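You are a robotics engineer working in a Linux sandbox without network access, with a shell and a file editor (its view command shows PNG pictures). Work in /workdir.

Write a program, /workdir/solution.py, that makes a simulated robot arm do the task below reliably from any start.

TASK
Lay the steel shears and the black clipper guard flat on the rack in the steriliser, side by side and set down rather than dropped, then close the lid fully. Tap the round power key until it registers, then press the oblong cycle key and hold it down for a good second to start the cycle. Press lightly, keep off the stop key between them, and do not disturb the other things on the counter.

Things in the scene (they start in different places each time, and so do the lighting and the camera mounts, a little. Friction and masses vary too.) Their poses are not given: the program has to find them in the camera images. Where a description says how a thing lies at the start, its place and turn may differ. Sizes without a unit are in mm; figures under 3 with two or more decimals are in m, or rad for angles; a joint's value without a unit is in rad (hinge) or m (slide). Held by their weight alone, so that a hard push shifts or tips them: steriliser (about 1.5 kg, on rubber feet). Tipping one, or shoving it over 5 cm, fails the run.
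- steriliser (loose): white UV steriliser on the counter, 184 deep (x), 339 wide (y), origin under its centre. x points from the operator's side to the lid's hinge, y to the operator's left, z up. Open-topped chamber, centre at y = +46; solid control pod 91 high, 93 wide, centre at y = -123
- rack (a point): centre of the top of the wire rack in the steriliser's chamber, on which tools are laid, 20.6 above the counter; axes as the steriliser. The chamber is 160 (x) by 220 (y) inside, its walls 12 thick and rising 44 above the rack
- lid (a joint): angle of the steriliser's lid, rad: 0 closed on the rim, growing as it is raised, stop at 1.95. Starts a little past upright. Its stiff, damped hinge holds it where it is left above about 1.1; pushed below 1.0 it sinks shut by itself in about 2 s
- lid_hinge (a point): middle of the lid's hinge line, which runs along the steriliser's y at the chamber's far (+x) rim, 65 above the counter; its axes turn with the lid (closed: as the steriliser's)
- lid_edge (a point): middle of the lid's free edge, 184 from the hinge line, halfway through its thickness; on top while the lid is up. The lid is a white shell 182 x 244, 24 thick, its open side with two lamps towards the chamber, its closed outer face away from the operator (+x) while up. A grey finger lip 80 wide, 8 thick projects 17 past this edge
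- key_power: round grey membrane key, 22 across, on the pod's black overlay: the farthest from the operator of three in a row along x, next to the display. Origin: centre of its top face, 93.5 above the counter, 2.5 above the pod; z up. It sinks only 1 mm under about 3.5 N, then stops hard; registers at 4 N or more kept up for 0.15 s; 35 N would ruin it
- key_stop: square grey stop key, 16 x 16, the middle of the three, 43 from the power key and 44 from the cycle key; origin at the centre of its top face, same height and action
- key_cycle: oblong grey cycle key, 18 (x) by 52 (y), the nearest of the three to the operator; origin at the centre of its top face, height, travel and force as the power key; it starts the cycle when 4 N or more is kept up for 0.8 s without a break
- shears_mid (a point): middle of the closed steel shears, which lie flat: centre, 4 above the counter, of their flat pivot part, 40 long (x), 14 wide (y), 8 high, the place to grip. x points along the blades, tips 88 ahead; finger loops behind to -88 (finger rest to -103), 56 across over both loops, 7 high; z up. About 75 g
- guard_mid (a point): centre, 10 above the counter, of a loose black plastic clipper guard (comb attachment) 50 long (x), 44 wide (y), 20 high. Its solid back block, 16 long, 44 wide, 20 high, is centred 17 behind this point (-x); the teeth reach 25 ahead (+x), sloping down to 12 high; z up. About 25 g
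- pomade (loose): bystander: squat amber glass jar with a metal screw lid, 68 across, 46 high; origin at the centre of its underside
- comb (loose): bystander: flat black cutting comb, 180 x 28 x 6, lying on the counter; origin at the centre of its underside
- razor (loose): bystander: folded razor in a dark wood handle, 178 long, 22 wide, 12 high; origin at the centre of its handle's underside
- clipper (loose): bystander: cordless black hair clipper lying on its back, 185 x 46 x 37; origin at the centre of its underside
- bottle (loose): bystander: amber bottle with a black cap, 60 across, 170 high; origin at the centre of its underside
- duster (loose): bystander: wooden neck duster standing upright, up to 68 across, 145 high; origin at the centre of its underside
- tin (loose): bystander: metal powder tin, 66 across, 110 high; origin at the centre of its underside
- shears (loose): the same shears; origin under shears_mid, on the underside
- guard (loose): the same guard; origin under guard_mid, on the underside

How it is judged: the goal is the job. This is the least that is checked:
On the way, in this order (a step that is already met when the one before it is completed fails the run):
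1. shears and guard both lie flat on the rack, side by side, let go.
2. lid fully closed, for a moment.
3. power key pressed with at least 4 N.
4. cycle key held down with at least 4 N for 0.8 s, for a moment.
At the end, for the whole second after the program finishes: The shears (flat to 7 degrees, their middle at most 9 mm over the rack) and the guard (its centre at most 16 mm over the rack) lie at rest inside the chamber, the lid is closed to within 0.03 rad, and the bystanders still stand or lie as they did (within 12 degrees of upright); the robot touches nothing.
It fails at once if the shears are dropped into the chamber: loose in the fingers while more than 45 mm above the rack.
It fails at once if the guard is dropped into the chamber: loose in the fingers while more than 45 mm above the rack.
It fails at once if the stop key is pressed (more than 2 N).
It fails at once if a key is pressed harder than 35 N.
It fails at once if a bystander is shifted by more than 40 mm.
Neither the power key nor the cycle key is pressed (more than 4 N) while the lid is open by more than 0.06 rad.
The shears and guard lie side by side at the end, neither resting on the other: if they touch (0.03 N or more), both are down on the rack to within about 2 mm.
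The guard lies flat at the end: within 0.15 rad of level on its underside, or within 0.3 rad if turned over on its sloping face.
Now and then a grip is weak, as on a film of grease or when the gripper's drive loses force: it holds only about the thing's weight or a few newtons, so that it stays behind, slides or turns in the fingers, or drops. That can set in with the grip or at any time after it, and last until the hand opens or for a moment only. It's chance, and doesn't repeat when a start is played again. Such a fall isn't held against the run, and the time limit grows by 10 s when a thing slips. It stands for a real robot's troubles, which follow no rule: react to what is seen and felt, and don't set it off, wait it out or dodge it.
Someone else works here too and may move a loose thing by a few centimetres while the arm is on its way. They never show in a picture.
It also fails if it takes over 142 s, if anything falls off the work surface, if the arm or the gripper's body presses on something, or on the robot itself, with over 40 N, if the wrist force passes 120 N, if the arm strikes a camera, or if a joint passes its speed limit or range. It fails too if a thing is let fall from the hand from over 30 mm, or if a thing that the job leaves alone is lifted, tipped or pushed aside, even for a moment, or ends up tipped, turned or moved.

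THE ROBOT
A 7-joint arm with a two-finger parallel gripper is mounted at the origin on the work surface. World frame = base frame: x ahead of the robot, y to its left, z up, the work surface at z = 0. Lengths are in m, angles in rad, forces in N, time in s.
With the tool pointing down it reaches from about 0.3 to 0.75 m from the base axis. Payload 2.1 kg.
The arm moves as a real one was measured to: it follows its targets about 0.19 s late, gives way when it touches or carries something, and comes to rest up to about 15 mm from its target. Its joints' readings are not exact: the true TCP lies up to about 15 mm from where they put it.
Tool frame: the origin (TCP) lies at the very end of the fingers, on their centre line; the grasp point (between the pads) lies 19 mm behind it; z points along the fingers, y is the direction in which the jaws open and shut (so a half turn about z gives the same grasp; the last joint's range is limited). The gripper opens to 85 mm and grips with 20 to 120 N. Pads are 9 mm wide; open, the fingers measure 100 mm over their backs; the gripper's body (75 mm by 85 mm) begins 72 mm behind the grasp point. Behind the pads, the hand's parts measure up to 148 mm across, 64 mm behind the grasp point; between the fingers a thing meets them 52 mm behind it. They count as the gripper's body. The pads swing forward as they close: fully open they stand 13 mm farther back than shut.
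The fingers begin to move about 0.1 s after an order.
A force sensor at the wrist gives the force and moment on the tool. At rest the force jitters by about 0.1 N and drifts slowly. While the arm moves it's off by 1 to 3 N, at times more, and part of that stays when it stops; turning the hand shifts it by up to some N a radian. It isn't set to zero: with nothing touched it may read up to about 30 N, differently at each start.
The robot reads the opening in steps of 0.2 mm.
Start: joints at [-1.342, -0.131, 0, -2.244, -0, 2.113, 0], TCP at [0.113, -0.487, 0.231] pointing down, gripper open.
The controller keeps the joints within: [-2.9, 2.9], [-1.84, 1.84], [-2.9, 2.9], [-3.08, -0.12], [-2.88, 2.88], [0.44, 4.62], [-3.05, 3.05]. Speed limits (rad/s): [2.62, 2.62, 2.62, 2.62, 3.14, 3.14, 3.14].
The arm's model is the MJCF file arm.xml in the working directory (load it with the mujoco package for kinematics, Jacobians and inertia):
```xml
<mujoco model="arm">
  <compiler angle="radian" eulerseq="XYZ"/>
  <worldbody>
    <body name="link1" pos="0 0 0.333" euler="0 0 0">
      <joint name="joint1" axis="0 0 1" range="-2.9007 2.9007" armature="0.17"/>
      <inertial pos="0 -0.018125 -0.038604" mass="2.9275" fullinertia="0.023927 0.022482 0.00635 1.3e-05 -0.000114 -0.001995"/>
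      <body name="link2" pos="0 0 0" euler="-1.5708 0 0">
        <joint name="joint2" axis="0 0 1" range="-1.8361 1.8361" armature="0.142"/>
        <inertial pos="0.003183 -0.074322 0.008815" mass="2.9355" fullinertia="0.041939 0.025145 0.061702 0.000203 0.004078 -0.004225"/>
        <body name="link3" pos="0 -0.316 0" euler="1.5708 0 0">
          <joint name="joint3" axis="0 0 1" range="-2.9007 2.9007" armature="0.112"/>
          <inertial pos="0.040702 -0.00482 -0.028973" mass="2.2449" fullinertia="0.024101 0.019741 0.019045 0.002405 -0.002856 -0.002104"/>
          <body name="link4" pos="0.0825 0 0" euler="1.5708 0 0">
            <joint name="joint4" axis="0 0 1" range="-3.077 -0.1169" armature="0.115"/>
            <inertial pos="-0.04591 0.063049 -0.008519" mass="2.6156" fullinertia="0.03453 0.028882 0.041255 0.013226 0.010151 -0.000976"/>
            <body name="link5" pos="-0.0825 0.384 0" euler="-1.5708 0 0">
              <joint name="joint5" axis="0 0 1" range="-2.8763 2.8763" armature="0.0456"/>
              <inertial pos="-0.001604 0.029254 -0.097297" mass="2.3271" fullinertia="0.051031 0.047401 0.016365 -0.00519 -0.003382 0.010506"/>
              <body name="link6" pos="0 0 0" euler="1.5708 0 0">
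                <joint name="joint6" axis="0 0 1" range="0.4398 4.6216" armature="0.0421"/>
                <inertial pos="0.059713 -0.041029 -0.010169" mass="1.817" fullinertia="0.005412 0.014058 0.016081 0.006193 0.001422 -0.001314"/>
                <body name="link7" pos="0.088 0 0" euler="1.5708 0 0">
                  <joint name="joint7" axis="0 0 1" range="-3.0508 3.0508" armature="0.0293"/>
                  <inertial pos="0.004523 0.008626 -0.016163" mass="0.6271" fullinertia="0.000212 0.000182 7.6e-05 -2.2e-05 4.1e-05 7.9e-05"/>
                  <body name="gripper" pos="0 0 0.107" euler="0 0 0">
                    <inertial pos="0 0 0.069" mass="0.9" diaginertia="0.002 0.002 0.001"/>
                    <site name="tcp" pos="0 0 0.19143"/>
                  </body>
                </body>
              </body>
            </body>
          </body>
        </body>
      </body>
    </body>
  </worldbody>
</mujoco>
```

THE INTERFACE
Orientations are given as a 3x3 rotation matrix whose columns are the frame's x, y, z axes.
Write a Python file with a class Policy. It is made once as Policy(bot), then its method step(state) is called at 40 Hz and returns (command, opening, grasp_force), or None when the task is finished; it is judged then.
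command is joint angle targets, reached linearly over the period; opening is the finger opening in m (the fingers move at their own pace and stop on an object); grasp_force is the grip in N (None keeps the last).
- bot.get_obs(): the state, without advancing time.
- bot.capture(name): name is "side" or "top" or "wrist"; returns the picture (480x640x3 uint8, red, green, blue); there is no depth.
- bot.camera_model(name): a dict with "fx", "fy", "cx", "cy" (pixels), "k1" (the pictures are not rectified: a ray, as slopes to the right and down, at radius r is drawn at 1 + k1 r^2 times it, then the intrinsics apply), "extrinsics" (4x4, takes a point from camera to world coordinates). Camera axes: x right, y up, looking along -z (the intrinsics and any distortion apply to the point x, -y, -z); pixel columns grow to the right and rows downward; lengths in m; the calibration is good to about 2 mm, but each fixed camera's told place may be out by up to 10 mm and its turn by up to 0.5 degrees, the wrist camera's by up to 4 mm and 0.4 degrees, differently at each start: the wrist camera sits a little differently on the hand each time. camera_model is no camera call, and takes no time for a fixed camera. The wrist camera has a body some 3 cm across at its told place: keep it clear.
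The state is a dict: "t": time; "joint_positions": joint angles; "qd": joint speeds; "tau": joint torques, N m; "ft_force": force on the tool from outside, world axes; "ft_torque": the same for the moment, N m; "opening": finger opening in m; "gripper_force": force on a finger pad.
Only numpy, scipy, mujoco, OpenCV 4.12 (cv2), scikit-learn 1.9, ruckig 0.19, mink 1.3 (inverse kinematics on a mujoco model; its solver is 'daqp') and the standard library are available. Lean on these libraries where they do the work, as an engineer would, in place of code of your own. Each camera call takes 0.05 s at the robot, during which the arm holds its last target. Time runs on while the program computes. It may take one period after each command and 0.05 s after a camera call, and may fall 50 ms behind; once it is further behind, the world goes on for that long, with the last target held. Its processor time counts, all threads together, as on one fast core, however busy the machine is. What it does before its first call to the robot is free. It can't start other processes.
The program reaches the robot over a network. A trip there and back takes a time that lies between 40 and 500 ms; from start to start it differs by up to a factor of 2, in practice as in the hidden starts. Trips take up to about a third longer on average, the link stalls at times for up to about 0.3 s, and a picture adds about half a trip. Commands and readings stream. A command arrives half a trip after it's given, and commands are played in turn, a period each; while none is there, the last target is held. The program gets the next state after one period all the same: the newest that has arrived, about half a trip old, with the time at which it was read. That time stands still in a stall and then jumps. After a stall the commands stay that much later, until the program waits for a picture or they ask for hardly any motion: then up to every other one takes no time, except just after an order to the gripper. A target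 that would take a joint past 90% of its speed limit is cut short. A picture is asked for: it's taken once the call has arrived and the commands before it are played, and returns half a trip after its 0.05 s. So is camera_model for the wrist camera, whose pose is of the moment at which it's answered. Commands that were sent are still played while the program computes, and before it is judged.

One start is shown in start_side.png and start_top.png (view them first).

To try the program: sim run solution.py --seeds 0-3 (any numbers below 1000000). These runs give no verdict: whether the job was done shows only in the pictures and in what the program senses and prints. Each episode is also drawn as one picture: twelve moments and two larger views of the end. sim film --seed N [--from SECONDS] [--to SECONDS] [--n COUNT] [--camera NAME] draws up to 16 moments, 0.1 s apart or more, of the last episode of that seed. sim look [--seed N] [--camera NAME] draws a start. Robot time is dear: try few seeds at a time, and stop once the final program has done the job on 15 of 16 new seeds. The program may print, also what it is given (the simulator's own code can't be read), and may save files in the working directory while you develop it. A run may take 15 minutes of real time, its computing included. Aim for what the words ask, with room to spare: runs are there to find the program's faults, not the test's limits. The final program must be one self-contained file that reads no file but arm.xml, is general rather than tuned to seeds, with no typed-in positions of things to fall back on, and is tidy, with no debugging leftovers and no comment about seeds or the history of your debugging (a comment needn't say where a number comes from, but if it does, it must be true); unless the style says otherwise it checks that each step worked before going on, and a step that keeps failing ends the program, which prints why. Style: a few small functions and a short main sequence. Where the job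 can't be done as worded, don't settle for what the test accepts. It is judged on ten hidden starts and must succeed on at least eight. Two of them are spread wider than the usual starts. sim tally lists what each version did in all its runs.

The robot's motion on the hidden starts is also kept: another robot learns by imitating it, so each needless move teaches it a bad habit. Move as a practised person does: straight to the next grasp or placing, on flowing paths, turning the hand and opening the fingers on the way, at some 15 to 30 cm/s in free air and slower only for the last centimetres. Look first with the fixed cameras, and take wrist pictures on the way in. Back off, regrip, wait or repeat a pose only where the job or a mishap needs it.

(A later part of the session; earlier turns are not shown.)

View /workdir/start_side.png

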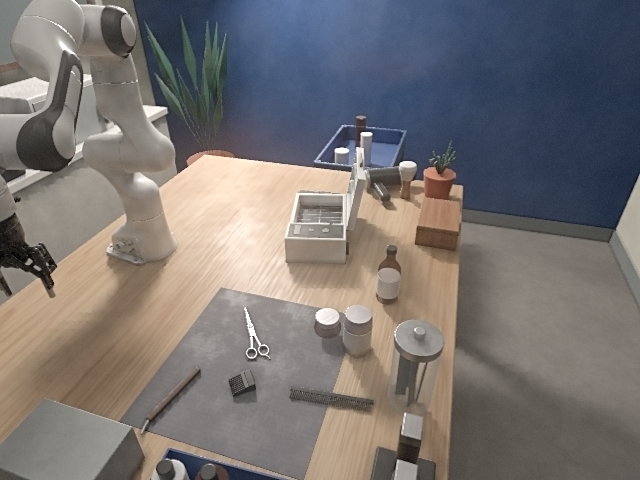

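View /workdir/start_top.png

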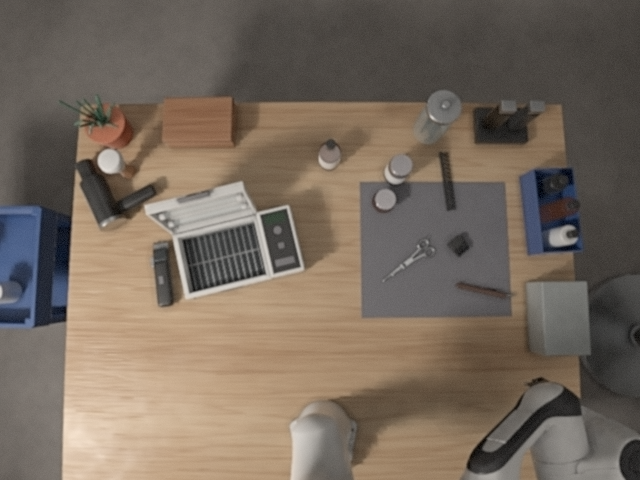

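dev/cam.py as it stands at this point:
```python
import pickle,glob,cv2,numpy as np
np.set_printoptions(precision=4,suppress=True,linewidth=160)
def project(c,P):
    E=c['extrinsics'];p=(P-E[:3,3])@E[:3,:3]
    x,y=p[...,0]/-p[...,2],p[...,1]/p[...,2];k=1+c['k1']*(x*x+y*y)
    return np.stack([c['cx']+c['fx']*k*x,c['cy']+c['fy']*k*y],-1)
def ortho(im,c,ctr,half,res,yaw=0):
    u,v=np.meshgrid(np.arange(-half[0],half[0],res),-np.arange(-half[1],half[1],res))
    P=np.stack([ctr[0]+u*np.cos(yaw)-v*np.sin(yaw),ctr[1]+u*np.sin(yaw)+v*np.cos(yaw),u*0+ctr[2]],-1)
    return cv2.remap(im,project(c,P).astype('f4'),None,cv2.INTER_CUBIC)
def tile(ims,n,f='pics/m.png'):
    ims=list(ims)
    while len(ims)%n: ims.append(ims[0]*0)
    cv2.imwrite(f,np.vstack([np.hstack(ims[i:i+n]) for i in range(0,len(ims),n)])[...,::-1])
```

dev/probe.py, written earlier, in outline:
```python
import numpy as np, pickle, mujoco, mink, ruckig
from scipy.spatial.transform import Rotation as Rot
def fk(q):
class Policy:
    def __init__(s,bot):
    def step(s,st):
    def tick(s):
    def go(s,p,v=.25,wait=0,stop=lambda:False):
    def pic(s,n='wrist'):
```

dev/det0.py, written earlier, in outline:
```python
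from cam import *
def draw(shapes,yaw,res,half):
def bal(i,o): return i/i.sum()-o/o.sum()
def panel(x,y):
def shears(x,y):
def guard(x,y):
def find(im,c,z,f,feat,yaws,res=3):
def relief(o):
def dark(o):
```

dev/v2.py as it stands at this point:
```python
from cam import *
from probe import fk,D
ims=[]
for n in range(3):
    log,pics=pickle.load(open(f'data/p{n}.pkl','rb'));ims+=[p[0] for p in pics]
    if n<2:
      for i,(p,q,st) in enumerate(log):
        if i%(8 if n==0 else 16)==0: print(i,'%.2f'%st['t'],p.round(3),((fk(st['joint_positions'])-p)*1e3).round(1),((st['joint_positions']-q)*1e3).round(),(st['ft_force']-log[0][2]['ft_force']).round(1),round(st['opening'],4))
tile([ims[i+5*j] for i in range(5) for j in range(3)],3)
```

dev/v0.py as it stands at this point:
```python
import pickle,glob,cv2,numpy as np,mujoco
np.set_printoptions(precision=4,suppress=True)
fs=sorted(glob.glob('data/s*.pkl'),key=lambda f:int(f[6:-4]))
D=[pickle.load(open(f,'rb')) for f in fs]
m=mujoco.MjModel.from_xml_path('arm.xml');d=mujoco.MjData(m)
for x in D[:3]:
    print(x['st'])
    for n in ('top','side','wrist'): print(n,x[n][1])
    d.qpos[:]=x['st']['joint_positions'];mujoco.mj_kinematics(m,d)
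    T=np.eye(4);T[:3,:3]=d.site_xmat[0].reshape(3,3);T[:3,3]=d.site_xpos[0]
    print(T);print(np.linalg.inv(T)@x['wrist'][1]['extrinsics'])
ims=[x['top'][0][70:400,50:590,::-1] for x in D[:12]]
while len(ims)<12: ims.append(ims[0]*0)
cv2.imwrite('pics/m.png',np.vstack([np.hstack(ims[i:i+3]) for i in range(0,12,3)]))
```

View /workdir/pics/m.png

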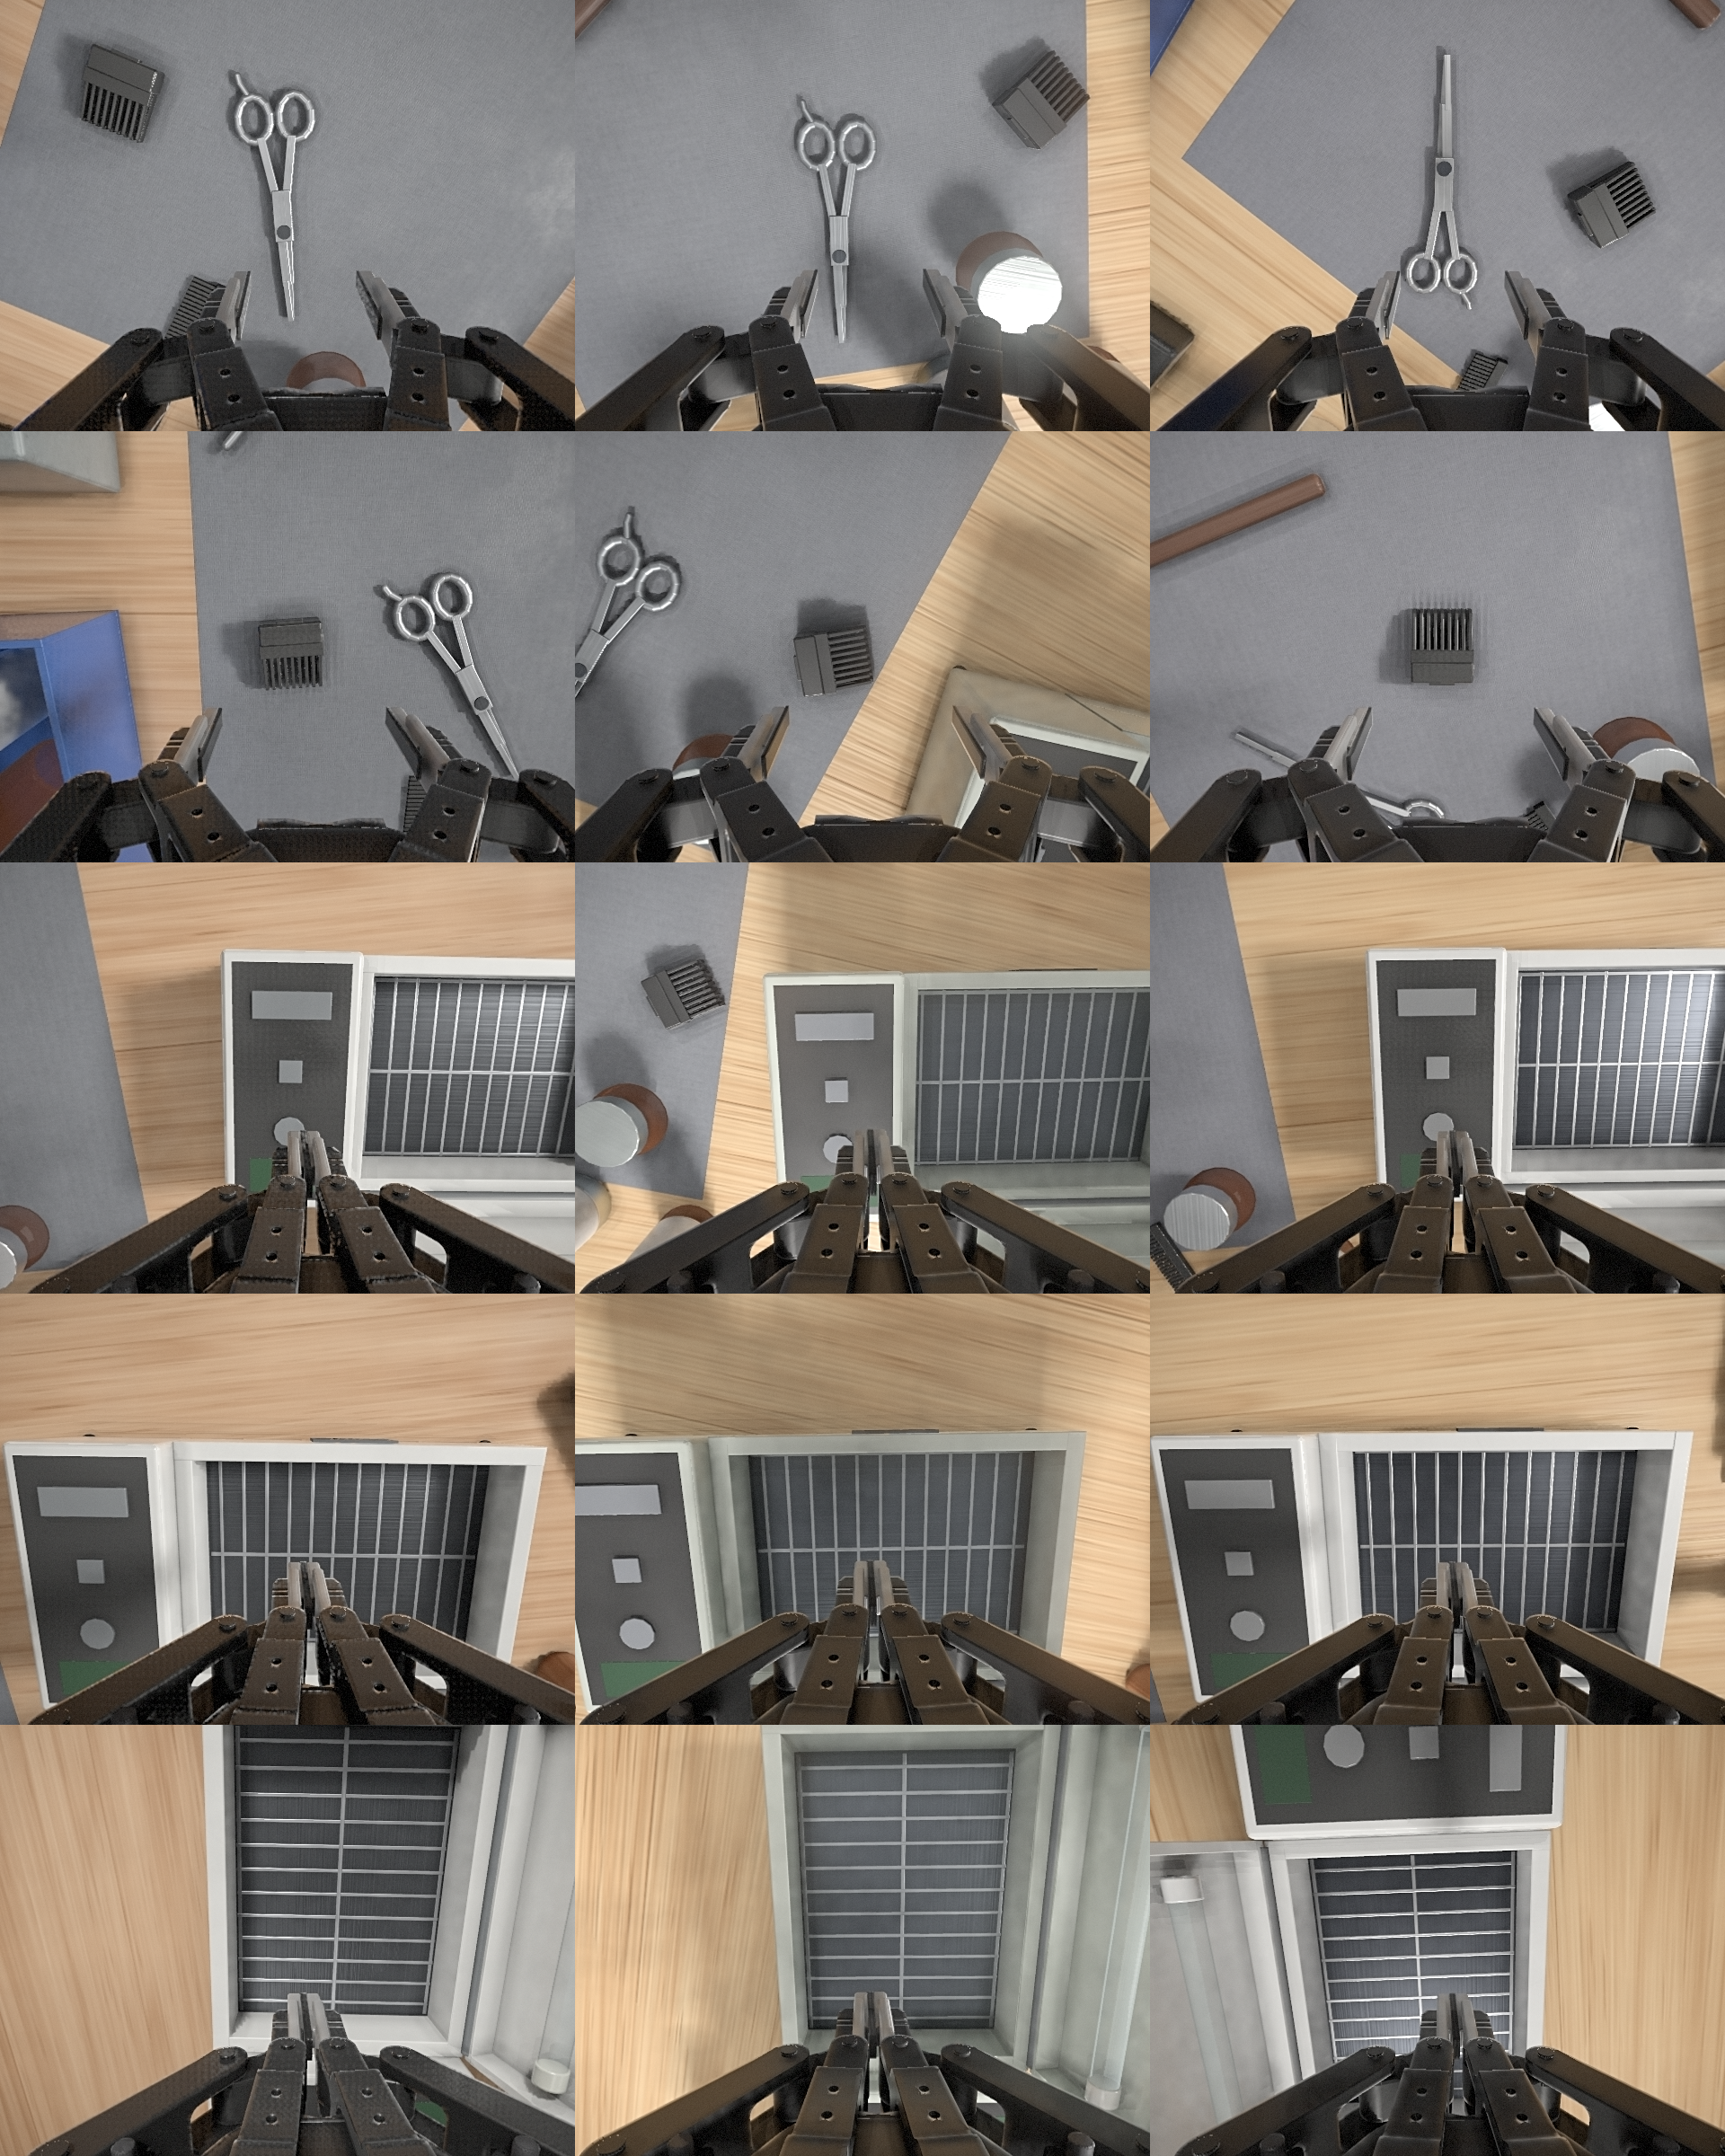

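```bash
cd /workdir; cat > dev/v3.py <<'E'
from cam import *
from probe import fk,D,M
import mujoco
from scipy.optimize import least_squares
from scipy.ndimage import gaussian_filter1d as gf
def jac(q):
    D.qpos[:]=q;mujoco.mj_forward(M,D);J=np.zeros((6,7));mujoco.mj_jacSite(M,D,J[:3],J[3:],0);return J
segs=[]
for n in range(3):
    log,pics=pickle.load(open(f'data/p{n}.pkl','rb'))
    t=np.array([l[2]['t'] for l in log]);cut=[0,*(np.where(np.diff(t)>.7)[0]+1),len(t)]
    for a,b in zip(cut,cut[1:]):
        L=log[a:b];f=np.array([l[2]['ft_force'][2] for l in L]);k=np.where(f-f[0]>3)[0]
        if len(k):L=L[:k[0]-12]
        ts,ix=np.unique([l[2]['t'] for l in L],return_index=True)
        q=np.array([L[i][2]['joint_positions'] for i in ix]);qd=gf(np.array([L[i][2]['qd'] for i in ix]),1,axis=0)
        qdd=gf(np.gradient(qd,ts,axis=0),1.5,axis=0);J=[];I=[]
        for x,v,acc in zip(q,qd,qdd):
            J.append(jac(x));o=np.zeros(7);mujoco.mj_mulM(M,D,o,acc);I.append(o)
        segs.append((ts-ts[0],q,qd,np.array(J),np.array(I),np.array([l[1] for l in L])))
        Kq=np.diag([40,30,50,25,35,25,10]);e=L[-1][1]-log[min(b,len(log)-1)][2]['joint_positions'];j=J[-1]
        if b<len(log):print(n,(Kq+j.T@np.diag([400]*3+[15]*3)@j)@e,(Kq+j.T@np.diag([750]*3+[15]*3)@j)@e)
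def res(p):
    out=[]
    for (ts,q,qd,J,I,qc),d in zip(segs,p[18:]):
        c=np.array([np.interp(ts-d,np.arange(len(qc))*.025,qc[:,j]) for j in range(7)]).T
        K=Kq+np.einsum('nij,i,nik->njk',J,np.repeat(p[:2]*[100,1],3),J);B=p[2]*np.diag([4,6,5,5,3,2,1])+p[3]*np.einsum('nij,i,nik->njk',J,np.repeat([37,2],3),J)
        r=np.einsum('njk,nk->nj',K,c-q)-np.einsum('njk,nk->nj',B,qd)-I-p[4:11]*np.sign(qd)-p[11:18]
        w=1/(1+6*np.linalg.norm(qd,axis=1))[:,None]
        out.append((r*w)[abs(qd)>.008])
    return np.concatenate(out+[p[4:18]*.01])
r=least_squares(res,np.r_[5,15,1,1,[.5]*7,[0]*7,[.4]*len(segs)],loss='soft_l1',f_scale=.05)
print(r.x[:4],r.x[4:11],r.x[11:18],r.x[18:],np.median(abs(r.fun)),sep='\n')
E
python dev/v3.py
cat > dev/v4.py <<'E'
from cam import *
def grid(o,half,res):
    o=o.copy()
    for x in range(-200,201,10):
        u=int(round((x/1e3+half[0])/res));v=int(round((half[1]-x/1e3)/res))
        if 0<=u<o.shape[1]: o[::4,u]=(255,0,0) if x%50==0 else (0,255,255)
        if 0<=v<o.shape[0]: o[v,::4]=(255,0,0) if x%50==0 else (0,255,255)
    return o
from det0 import *
def loc(im,c,ctr,f,feat,yaws):
    o=ortho(im,c,ctr,(.15,.15),.001);F=feat(o);best=(-9,)
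    for a in yaws:
        r=cv2.filter2D(F,-1,draw(f,a,1,105))[120:180,120:180];_,s,_,(u,v)=cv2.minMaxLoc(r);best=max(best,(s,ctr[0]+(u-30)/1e3,ctr[1]-(v-30)/1e3,a))
    print(best);return best
ims=[];h=(.11,.055);r=.00025
for n,sh,g,p,dz in((0,(.535,-.345,.49),(.512,-.485,0),(.515,.048,-.105),.004),(2,(.605,-.385,.75-3.14),(.522,-.296,2.84),(.536,.054,-.105),0)):
    log,pics=pickle.load(open(f'data/p{n}.pkl','rb'));dz=min(__import__('probe').fk(l[2]['joint_positions'])[2] for l in log);print(dz)
    for k,P,z,f,ft in((0,sh,.007,shears,lambda o:lg(o[...,1])),(1,g,.018,guard,lambda o:-lg(o[...,2])),(3,p,.092,panel,lambda o:lg(o[...,2]))):
        im,c,_=pics[k];b=loc(im,c,(*P[:2],z+dz),f,ft,P[2]+np.arange(-.2,.2,.005))
        ims.append(grid(ortho(im,c,(b[1],b[2],z+dz),h,r,b[3]),h,r))
tile([ims[i] for i in(0,3,1,4,2,5)],2)
E
python dev/v4.py
```

View /workdir/pics/m.png

```text
0 [-0.6296  0.136  -0.784   1.2324 -0.3381 -0.217  -0.3489] [-1.2894 -0.2266 -1.4794  1.8609 -0.5188  0.1408 -0.3489]
0 [ 0.1681  0.4037  0.5764  1.2808  0.3244 -0.4366  0.4547] [ 0.6248  0.1239  1.036   1.7873  0.4531 -0.105   0.4547]
0 [-0.2155 -0.8218 -0.2533 -0.43    0.1698  0.701   0.4475] [-0.1906 -0.877  -0.2283 -0.5312  0.1787  0.5904  0.4475]
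0 [-0.1303 -0.4577 -0.129   1.9348  0.1963  1.3413  0.4275] [-0.0427 -0.971  -0.04    3.217   0.2242  2.0994  0.4275]
0 [-0.5629 -1.948  -0.1453  1.4273  0.1567  0.1328  0.4469] [-0.6369 -3.2492 -0.2207  2.553   0.1332  0.3973  0.4469]
1 [-18.5068  -1.6001 -13.9143 -13.8517  -2.5415  -6.4971   3.5919] [-28.3601   0.7076 -23.4889 -22.2641  -6.2436 -12.0525   3.5919]
1 [-0.4621 -1.1706 -0.4881 -0.5672 -0.2799  0.5697 -0.3529] [-0.93   -1.3971 -0.9729 -0.7133 -0.4057  0.3674 -0.3529]
1 [-0.2676 -0.1619 -0.2835  1.8687  0.1607  1.1015  0.4509] [-0.2706 -0.5706 -0.2866  3.0463  0.1597  1.8463  0.4509]
1 [-0.2244 -1.3632 -0.1787 -0.5229  0.1851  0.576   0.4333] [-0.1862 -1.6591 -0.1402 -0.6175  0.1975  0.3596  0.4333]
1 [-0.632  -1.3634 -0.2036 -0.8684  0.139  -0.627   0.4444] [-0.7519 -1.8207 -0.3235 -1.233   0.1004 -1.1316  0.4444]
2 [-0.7646  0.3573 -0.8895  1.3748 -0.3805 -0.3644 -0.3476] [-1.5438  0.0364 -1.6601  1.9203 -0.6081 -0.0044 -0.3476]
2 [-0.1547 -1.4065 -0.4043 -0.6221  0.1638  0.5161  0.4489] [-0.1597 -1.8229 -0.4093 -0.7032  0.1625  0.2786  0.4489]
2 [-0.1181  0.0129 -0.2601 -0.3408  0.0885  0.8482  0.2685] [-0.1326  0.3334 -0.2748 -0.4919  0.0834  0.8892  0.2685]
2 [ 0.0286 -0.3592 -0.1343  2.0675  0.2198  1.3685  0.4453] [ 0.1836 -0.8612  0.0255  3.4032  0.2686  2.1866  0.4453]
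2 [-0.4563 -1.683  -0.0781  1.1475 -0.242   0.017  -0.3478] [-0.8028 -2.8325 -0.4348  2.0627 -0.3503  0.205  -0.3478]
[2.4134 9.8271 1.3505 0.8415]
[ 0.5908  0.6945  0.1289  0.7093 -0.      0.7818  0.3485]
[ 0.1114 -0.3762  0.0491  0.1907 -0.      0.0978  0.0177]
[0.2911 0.4954 0.4764 0.4867 0.4708 0.5362 0.2979 0.4536 0.5277 0.5345 0.5437 0.525  0.3666 0.5291 0.4878 0.4381 0.4869 0.5121]
0.05038889019683093
0.004412800167377995
(0.1550876796245575, 0.5640000000000001, -0.373, np.float64(0.29))
(0.5434697270393372, 0.509, -0.491, np.float64(1.6653345369377348e-16))
(0.4229632616043091, 0.521, 0.041, np.float64(-0.13999999999999985))
0.0047577594093469455
(0.1081313043832779, 0.634, -0.394, np.float64(-2.47))
(0.6945446729660034, 0.516, -0.3, np.float64(2.895))
(0.47994717955589294, 0.538, 0.047, np.float64(-0.10999999999999983))
```

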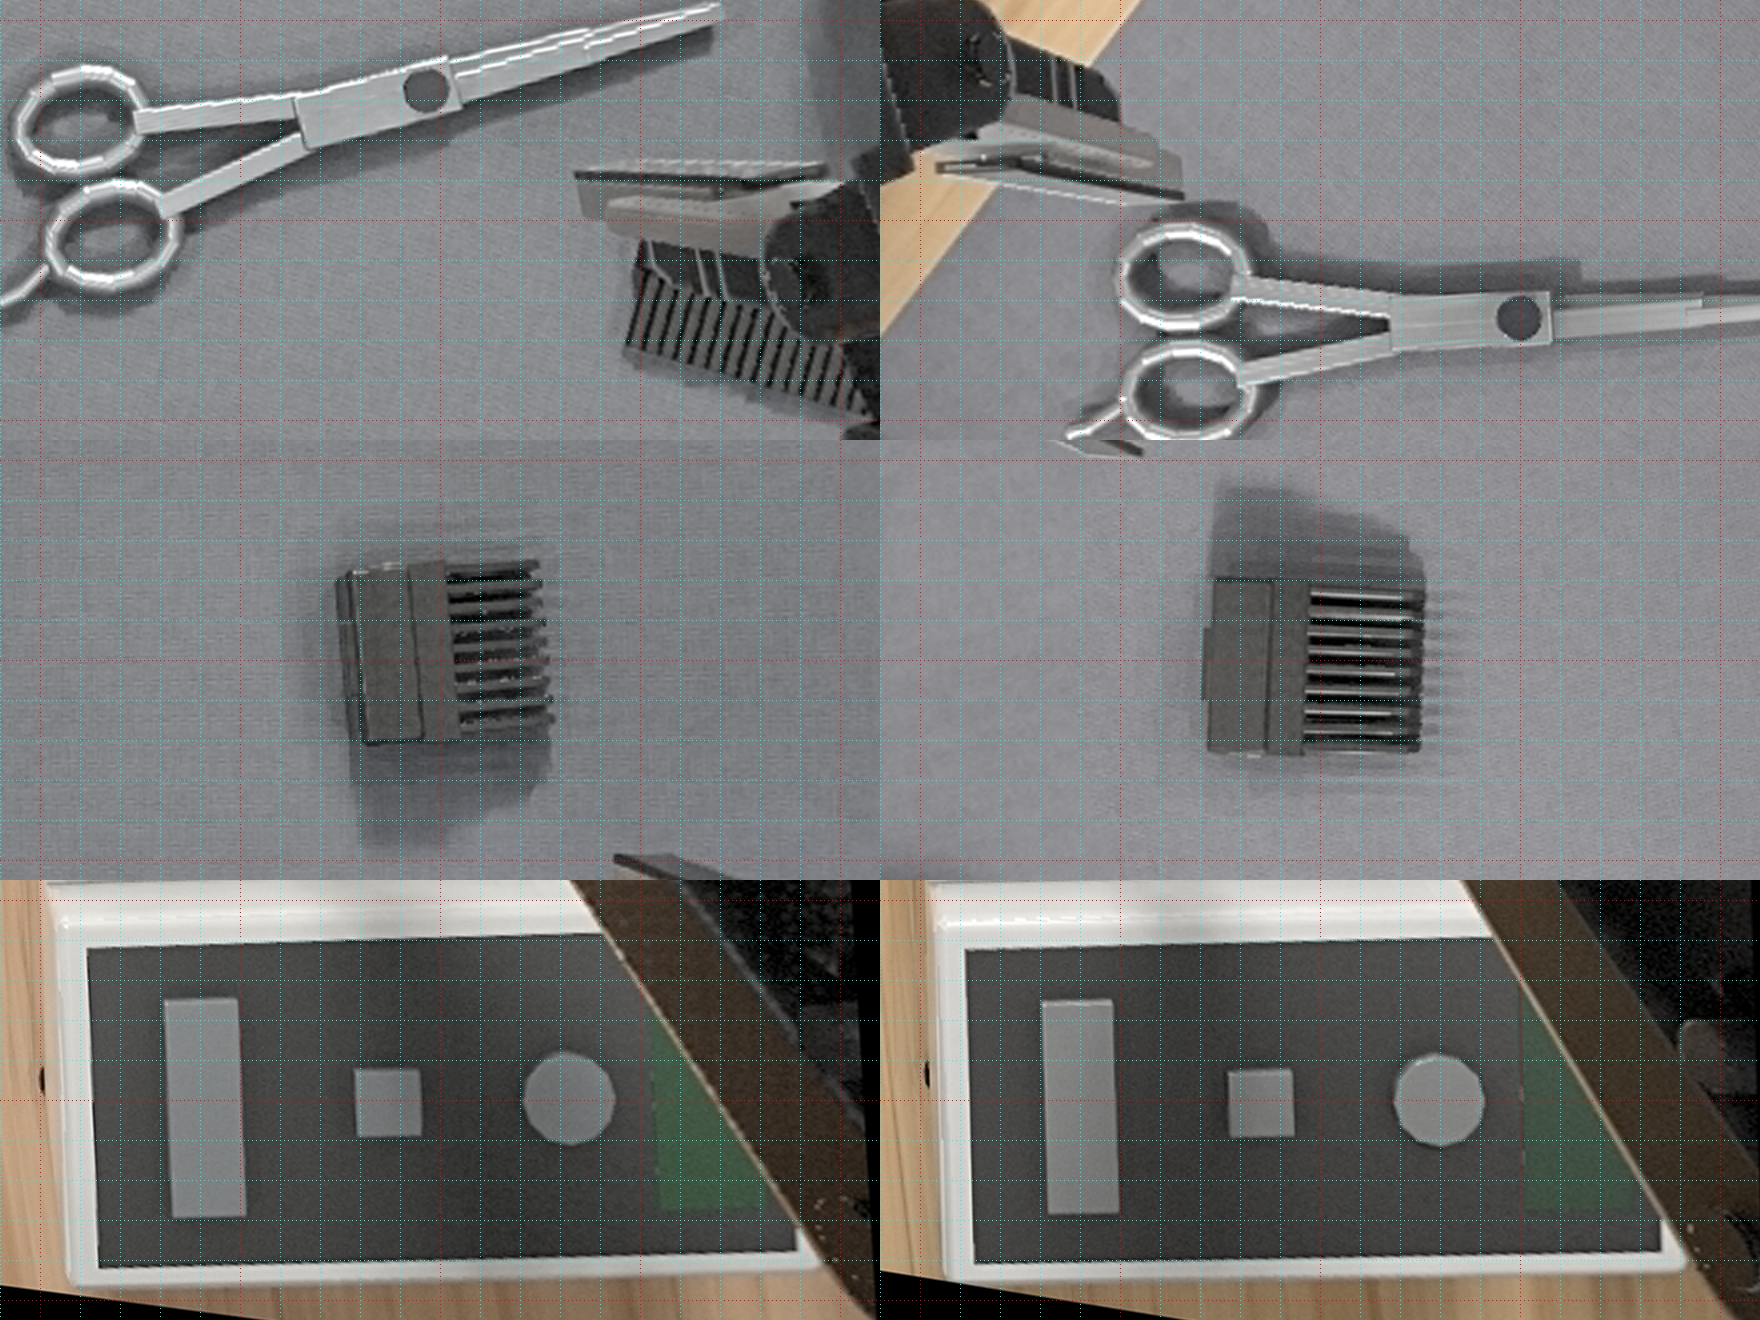

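```bash
cd /workdir; cat > dev/vis.py <<'E'
from collections import namedtuple
import cv2
import numpy as np
from scipy.optimize import minimize
cv2.setNumThreads(1)

def box(x, y, length, width):
    return np.maximum(abs(x) - length / 2, abs(y) - width / 2)

def shears_shape(x, y):
    pivot = np.maximum(box(x, y, 40, 14), 5.3 - np.hypot(x - 12, y))
    loops = abs(np.hypot((x + 72) * 0.8, abs(y) - 14.6) - 11.5) - 2.1
    shanks = box(x + 39, abs(y) + 0.185 * x, 42, 6.5)
    return np.minimum.reduce([pivot, loops, shanks, box(x - 38, y, 40, 10), box(x - 70, y, 36, 6)])

def guard_shape(x, y):
    return -box(x, y, 50, 44)

def panel_shape(x, y):
    return np.minimum.reduce([-box(x, y, 168, 77), box(x + 57, y, 18, 52), box(x + 13, y, 16, 16), np.hypot(x - 30, y) - 11])

Thing = namedtuple("Thing", "name shape half top order")
SHEARS = Thing("shears", shears_shape, (0.096, 0.036), 0.006, 2)
GUARD = Thing("guard", guard_shape, (0.036, 0.036), 0.013, 1)
PANEL = Thing("steriliser", panel_shape, (0.093, 0.048), 0.092, 1)

def offset(pose, x=0.0, y=0.0, z=0.0, yaw=0.0):
    c, s = np.cos(pose[3]), np.sin(pose[3])
    return np.asarray(pose[:4]) + [c * x - s * y, s * x + c * y, z, yaw]

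class Picture:
    def __init__(self, rgb, model, extrinsics):
        K = np.array([[model["fx"], 0, model["cx"]], [0, model["fy"], model["cy"]], [0, 0, 1]])
        self.rgb = cv2.undistort(rgb, K, np.array([model["k1"], 0, 0, 0]))
        self.light = np.log(cv2.cvtColor(self.rgb, cv2.COLOR_RGB2GRAY) + np.float32(10))
        self.projection = K @ np.diag([1, -1, -1]) @ np.linalg.inv(extrinsics)[:3]

    def view(self, pose, half, step, image=None):
        nx, ny = np.round(np.divide(half, step)).astype(int)
        c, s = step * np.cos(pose[3]), step * np.sin(pose[3])
        corner = offset(pose, -nx * step, -ny * step)
        plane = np.array([[c, -s, corner[0]], [s, c, corner[1]], [0, 0, corner[2]], [0, 0, 1]])
        return cv2.warpPerspective(self.light if image is None else image, self.projection @ plane, (2 * nx + 1, 2 * ny + 1),
                                   flags=cv2.INTER_LINEAR | cv2.WARP_INVERSE_MAP, borderMode=cv2.BORDER_REPLICATE)

C=0.2
def edges(image, order):
    image = cv2.GaussianBlur(image, (0, 0), 0.7)
    size, angle = cv2.cartToPolar(cv2.Sobel(image, -1, 1, 0), cv2.Sobel(image, -1, 0, 1))
    return cv2.merge(cv2.polarToCart(size / np.hypot(size, C), order * angle))

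def template(thing, yaw, half, step):
    nx, ny = np.round(np.divide(half, step)).astype(int)
    v, u = np.mgrid[-ny:ny + 1, -nx:nx + 1] * step * 1000
    c, s = np.cos(yaw), np.sin(yaw)
    inside = -thing.shape(c * u + s * v, c * v - s * u) / (step * 1000)
    field = edges(0.03*np.clip(inside, -0.7, 0.7).astype("f4"), thing.order)
    return field / np.linalg.norm(field, axis=2).sum()

def search(picture, thing, centre, reach, turn, step):
    radius = np.hypot(*thing.half)
    centre = offset(centre, z=thing.top)
    field = edges(picture.view(centre, np.add(reach, radius), step), thing.order)
    yaws = np.linspace(-turn, turn, 1 + 2 * int(np.ceil(turn / 0.09)))
    scores = np.array([cv2.matchTemplate(field, template(thing, a, (radius, radius), step), cv2.TM_CCORR) for a in yaws])
    k, row, col = np.unravel_index(scores.argmax(), scores.shape)
    return offset(centre, (col - scores.shape[2] // 2) * step, (row - scores.shape[1] // 2) * step, -thing.top, yaws[k]), scores

def refine(picture, thing, pose):
    eye = -np.linalg.solve(picture.projection[:, :3], picture.projection[:, 3])
    for step in (0.002, 0.001):
        pattern = template(thing, 0, thing.half, step)
        moves = np.diag([step, step, 0, step / thing.half[0]])
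        moves[2, :3] = (eye - pose[:3]) * step / thing.half[0]
        fit = minimize(lambda m: -np.vdot(pattern, edges(picture.view(offset(pose + m @ moves, z=thing.top), thing.half, step), thing.order)),
                       np.zeros(4), method="Nelder-Mead", options=dict(initial_simplex=np.eye(5, 4, -1), xatol=0.1, fatol=0.01))
        pose = pose + fit.x @ moves
    return pose, -fit.fun
E
cat > dev/t1.py <<'E'
from cam import *
from vis import *
import time
ims=[]
for f in sorted(glob.glob('data/s*.pkl'),key=lambda f:int(f[6:-4])):
    im,c=pickle.load(open(f,'rb'))['top'];P=Picture(im,c,c['extrinsics']);s=f
    for th,turn in((PANEL,.7),(SHEARS,3.14),(GUARD,1.57)):
        t=time.process_time();p,S=search(P,th,(.5,0,0,0),(.27,.6),turn,.003);t=time.process_time()-t
        m=S.max(0);r,cc=np.unravel_index(m.argmax(),m.shape);b=m.max();cv2.circle(m,(int(cc),int(r)),25,0,-1)
        s+=' | %.2f %.2f %.2fs'%(b,m.max(),t);ims.append(P.view(offset(p,z=th.top),(.11,.05),.001,P.rgb))
    print(s)
for n,sh,g,p in ((0,(.535,-.345,.49),(.512,-.485,0),(.515,.048,-.105)),(1,(.568,-.288,-.14),(.49,-.133,.5),(.542,.015,.21)),(2,(.605,-.385,.75-3.14),(.522,-.296,-.3),(.536,.054,-.105))):
    log,pics=pickle.load(open(f'data/p{n}.pkl','rb'))
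    for k,th,q,turn in((0,SHEARS,sh,.6),(0,GUARD,g,1.57),(1,GUARD,g,1.57),(2,PANEL,p,.2),(3,PANEL,p,.2),(4,PANEL,p,.2)):
        im,c,_=pics[k];t=time.process_time();P=Picture(im,c,c['extrinsics']);a,S=search(P,th,(*q[:2],0,q[2]),(.06,.06),turn,.002);b,sc=refine(P,th,a)
        print(n,k,th.name,a,'%.2f'%S.max(),b,'%.2f %.2fs'%(sc,time.process_time()-t));ims.append(P.view(offset(b,z=th.top),(.11,.05),.001,P.rgb))
tile(ims,6)
E
python dev/t1.py
```

View /workdir/pics/m.png

```text
data/s0.pkl | 0.81 0.58 0.14s | 0.53 0.52 0.53s | 0.86 0.81 0.19s
data/s1.pkl | 0.80 0.51 0.13s | 0.52 0.51 0.49s | 0.88 0.81 0.19s
data/s2.pkl | 0.87 0.59 0.13s | 0.54 0.52 0.50s | 0.80 0.76 0.18s
data/s3.pkl | 0.87 0.59 0.13s | 0.55 0.54 0.50s | 0.92 0.75 0.19s
data/s4.pkl | 0.80 0.57 0.13s | 0.53 0.53 0.51s | 0.92 0.79 0.20s
data/s5.pkl | 0.82 0.57 0.14s | 0.59 0.54 0.50s | 0.84 0.79 0.19s
data/s6.pkl | 0.83 0.53 0.12s | 0.52 0.51 0.49s | 0.92 0.77 0.19s
data/s100.pkl | 0.80 0.60 0.13s | 0.52 0.52 0.50s | 0.83 0.81 0.19s
data/s101.pkl | 0.82 0.56 0.12s | 0.52 0.51 0.49s | 0.91 0.79 0.19s
data/s102.pkl | 0.89 0.51 0.13s | 0.55 0.55 0.48s | 0.86 0.76 0.19s
data/s103.pkl | 0.86 0.59 0.13s | 0.54 0.54 0.51s | 0.87 0.78 0.20s
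data/s104.pkl | 0.83 0.48 0.14s | 0.55 0.54 0.52s | 0.94 0.76 0.19s
data/s105.pkl | 0.82 0.52 0.13s | 0.54 0.53 0.52s | 0.94 0.77 0.20s
0 0 shears [ 0.5414 -0.3484  0.      0.5757] 0.71 [ 0.54   -0.3493  0.0088  0.5545] 0.82 0.06s
0 0 guard [ 0.514  -0.497   0.      0.1744] 0.70 [ 0.5126 -0.4898  0.0167  0.1118] 0.77 0.07s
0 1 guard [ 0.51   -0.491   0.      0.0872] 0.68 [ 0.5066 -0.4907  0.0204  0.0441] 0.80 0.07s
0 2 steriliser [ 0.5166  0.0438  0.     -0.105 ] 0.68 [ 0.516   0.0431  0.008  -0.1054] 0.74 0.05s
0 3 steriliser [ 0.5201  0.0394  0.     -0.105 ] 0.57 [ 0.5177  0.0456  0.0123 -0.1224] 0.74 0.05s
0 4 steriliser [ 0.5643  0.0006  0.     -0.0383] 0.36 [ 0.5664 -0.0053 -0.0047 -0.0921] 0.31 0.07s
1 0 shears [ 0.5867 -0.3129  0.     -0.14  ] 0.72 [ 0.5853 -0.3127  0.0075 -0.1478] 0.82 0.06s
1 0 guard [ 0.5034 -0.1576  0.     -0.9828] 0.71 [ 0.5042 -0.1648  0.0213 -0.9245] 0.82 0.07s
1 1 guard [ 0.5049 -0.1477  0.      0.6744] 0.77 [ 0.5088 -0.1444 -0.0132  0.6508] 0.77 0.07s
1 2 steriliser [ 0.5568 -0.0064  0.      0.21  ] 0.58 [ 0.5546 -0.0052  0.0121  0.2361] 0.65 0.05s
1 3 steriliser [ 0.5615 -0.0095  0.      0.21  ] 0.40 [ 0.5566 -0.0023  0.0121  0.2347] 0.56 0.05s
1 4 steriliser [ 0.5965 -0.0102  0.      0.21  ] 0.38 [ 0.5963 -0.0127 -0.0047  0.2605] 0.35 0.07s
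2 0 shears [ 0.5904 -0.3987  0.     -2.39  ] 0.67 [ 0.5887 -0.3977  0.0047 -2.4245] 0.79 0.07s
2 0 guard [ 0.5061 -0.2932  0.     -1.7828] 0.64 [ 0.5095 -0.2928 -0.0012 -1.8113] 0.63 0.07s
2 1 guard [ 0.5126 -0.2994  0.     -1.7828] 0.74 [ 0.5151 -0.3004 -0.0142 -1.8481] 0.77 0.07s
2 2 steriliser [ 0.5334  0.0482  0.     -0.105 ] 0.73 [ 0.5331  0.048   0.0093 -0.0823] 0.79 0.04s
2 3 steriliser [ 0.5369  0.0438  0.     -0.105 ] 0.64 [ 0.534   0.0504  0.0103 -0.0928] 0.75 0.05s
2 4 steriliser [ 0.5296  0.0507  0.     -0.105 ] 0.58 [ 0.5301  0.0527  0.0083 -0.081 ] 0.68 0.05s
```

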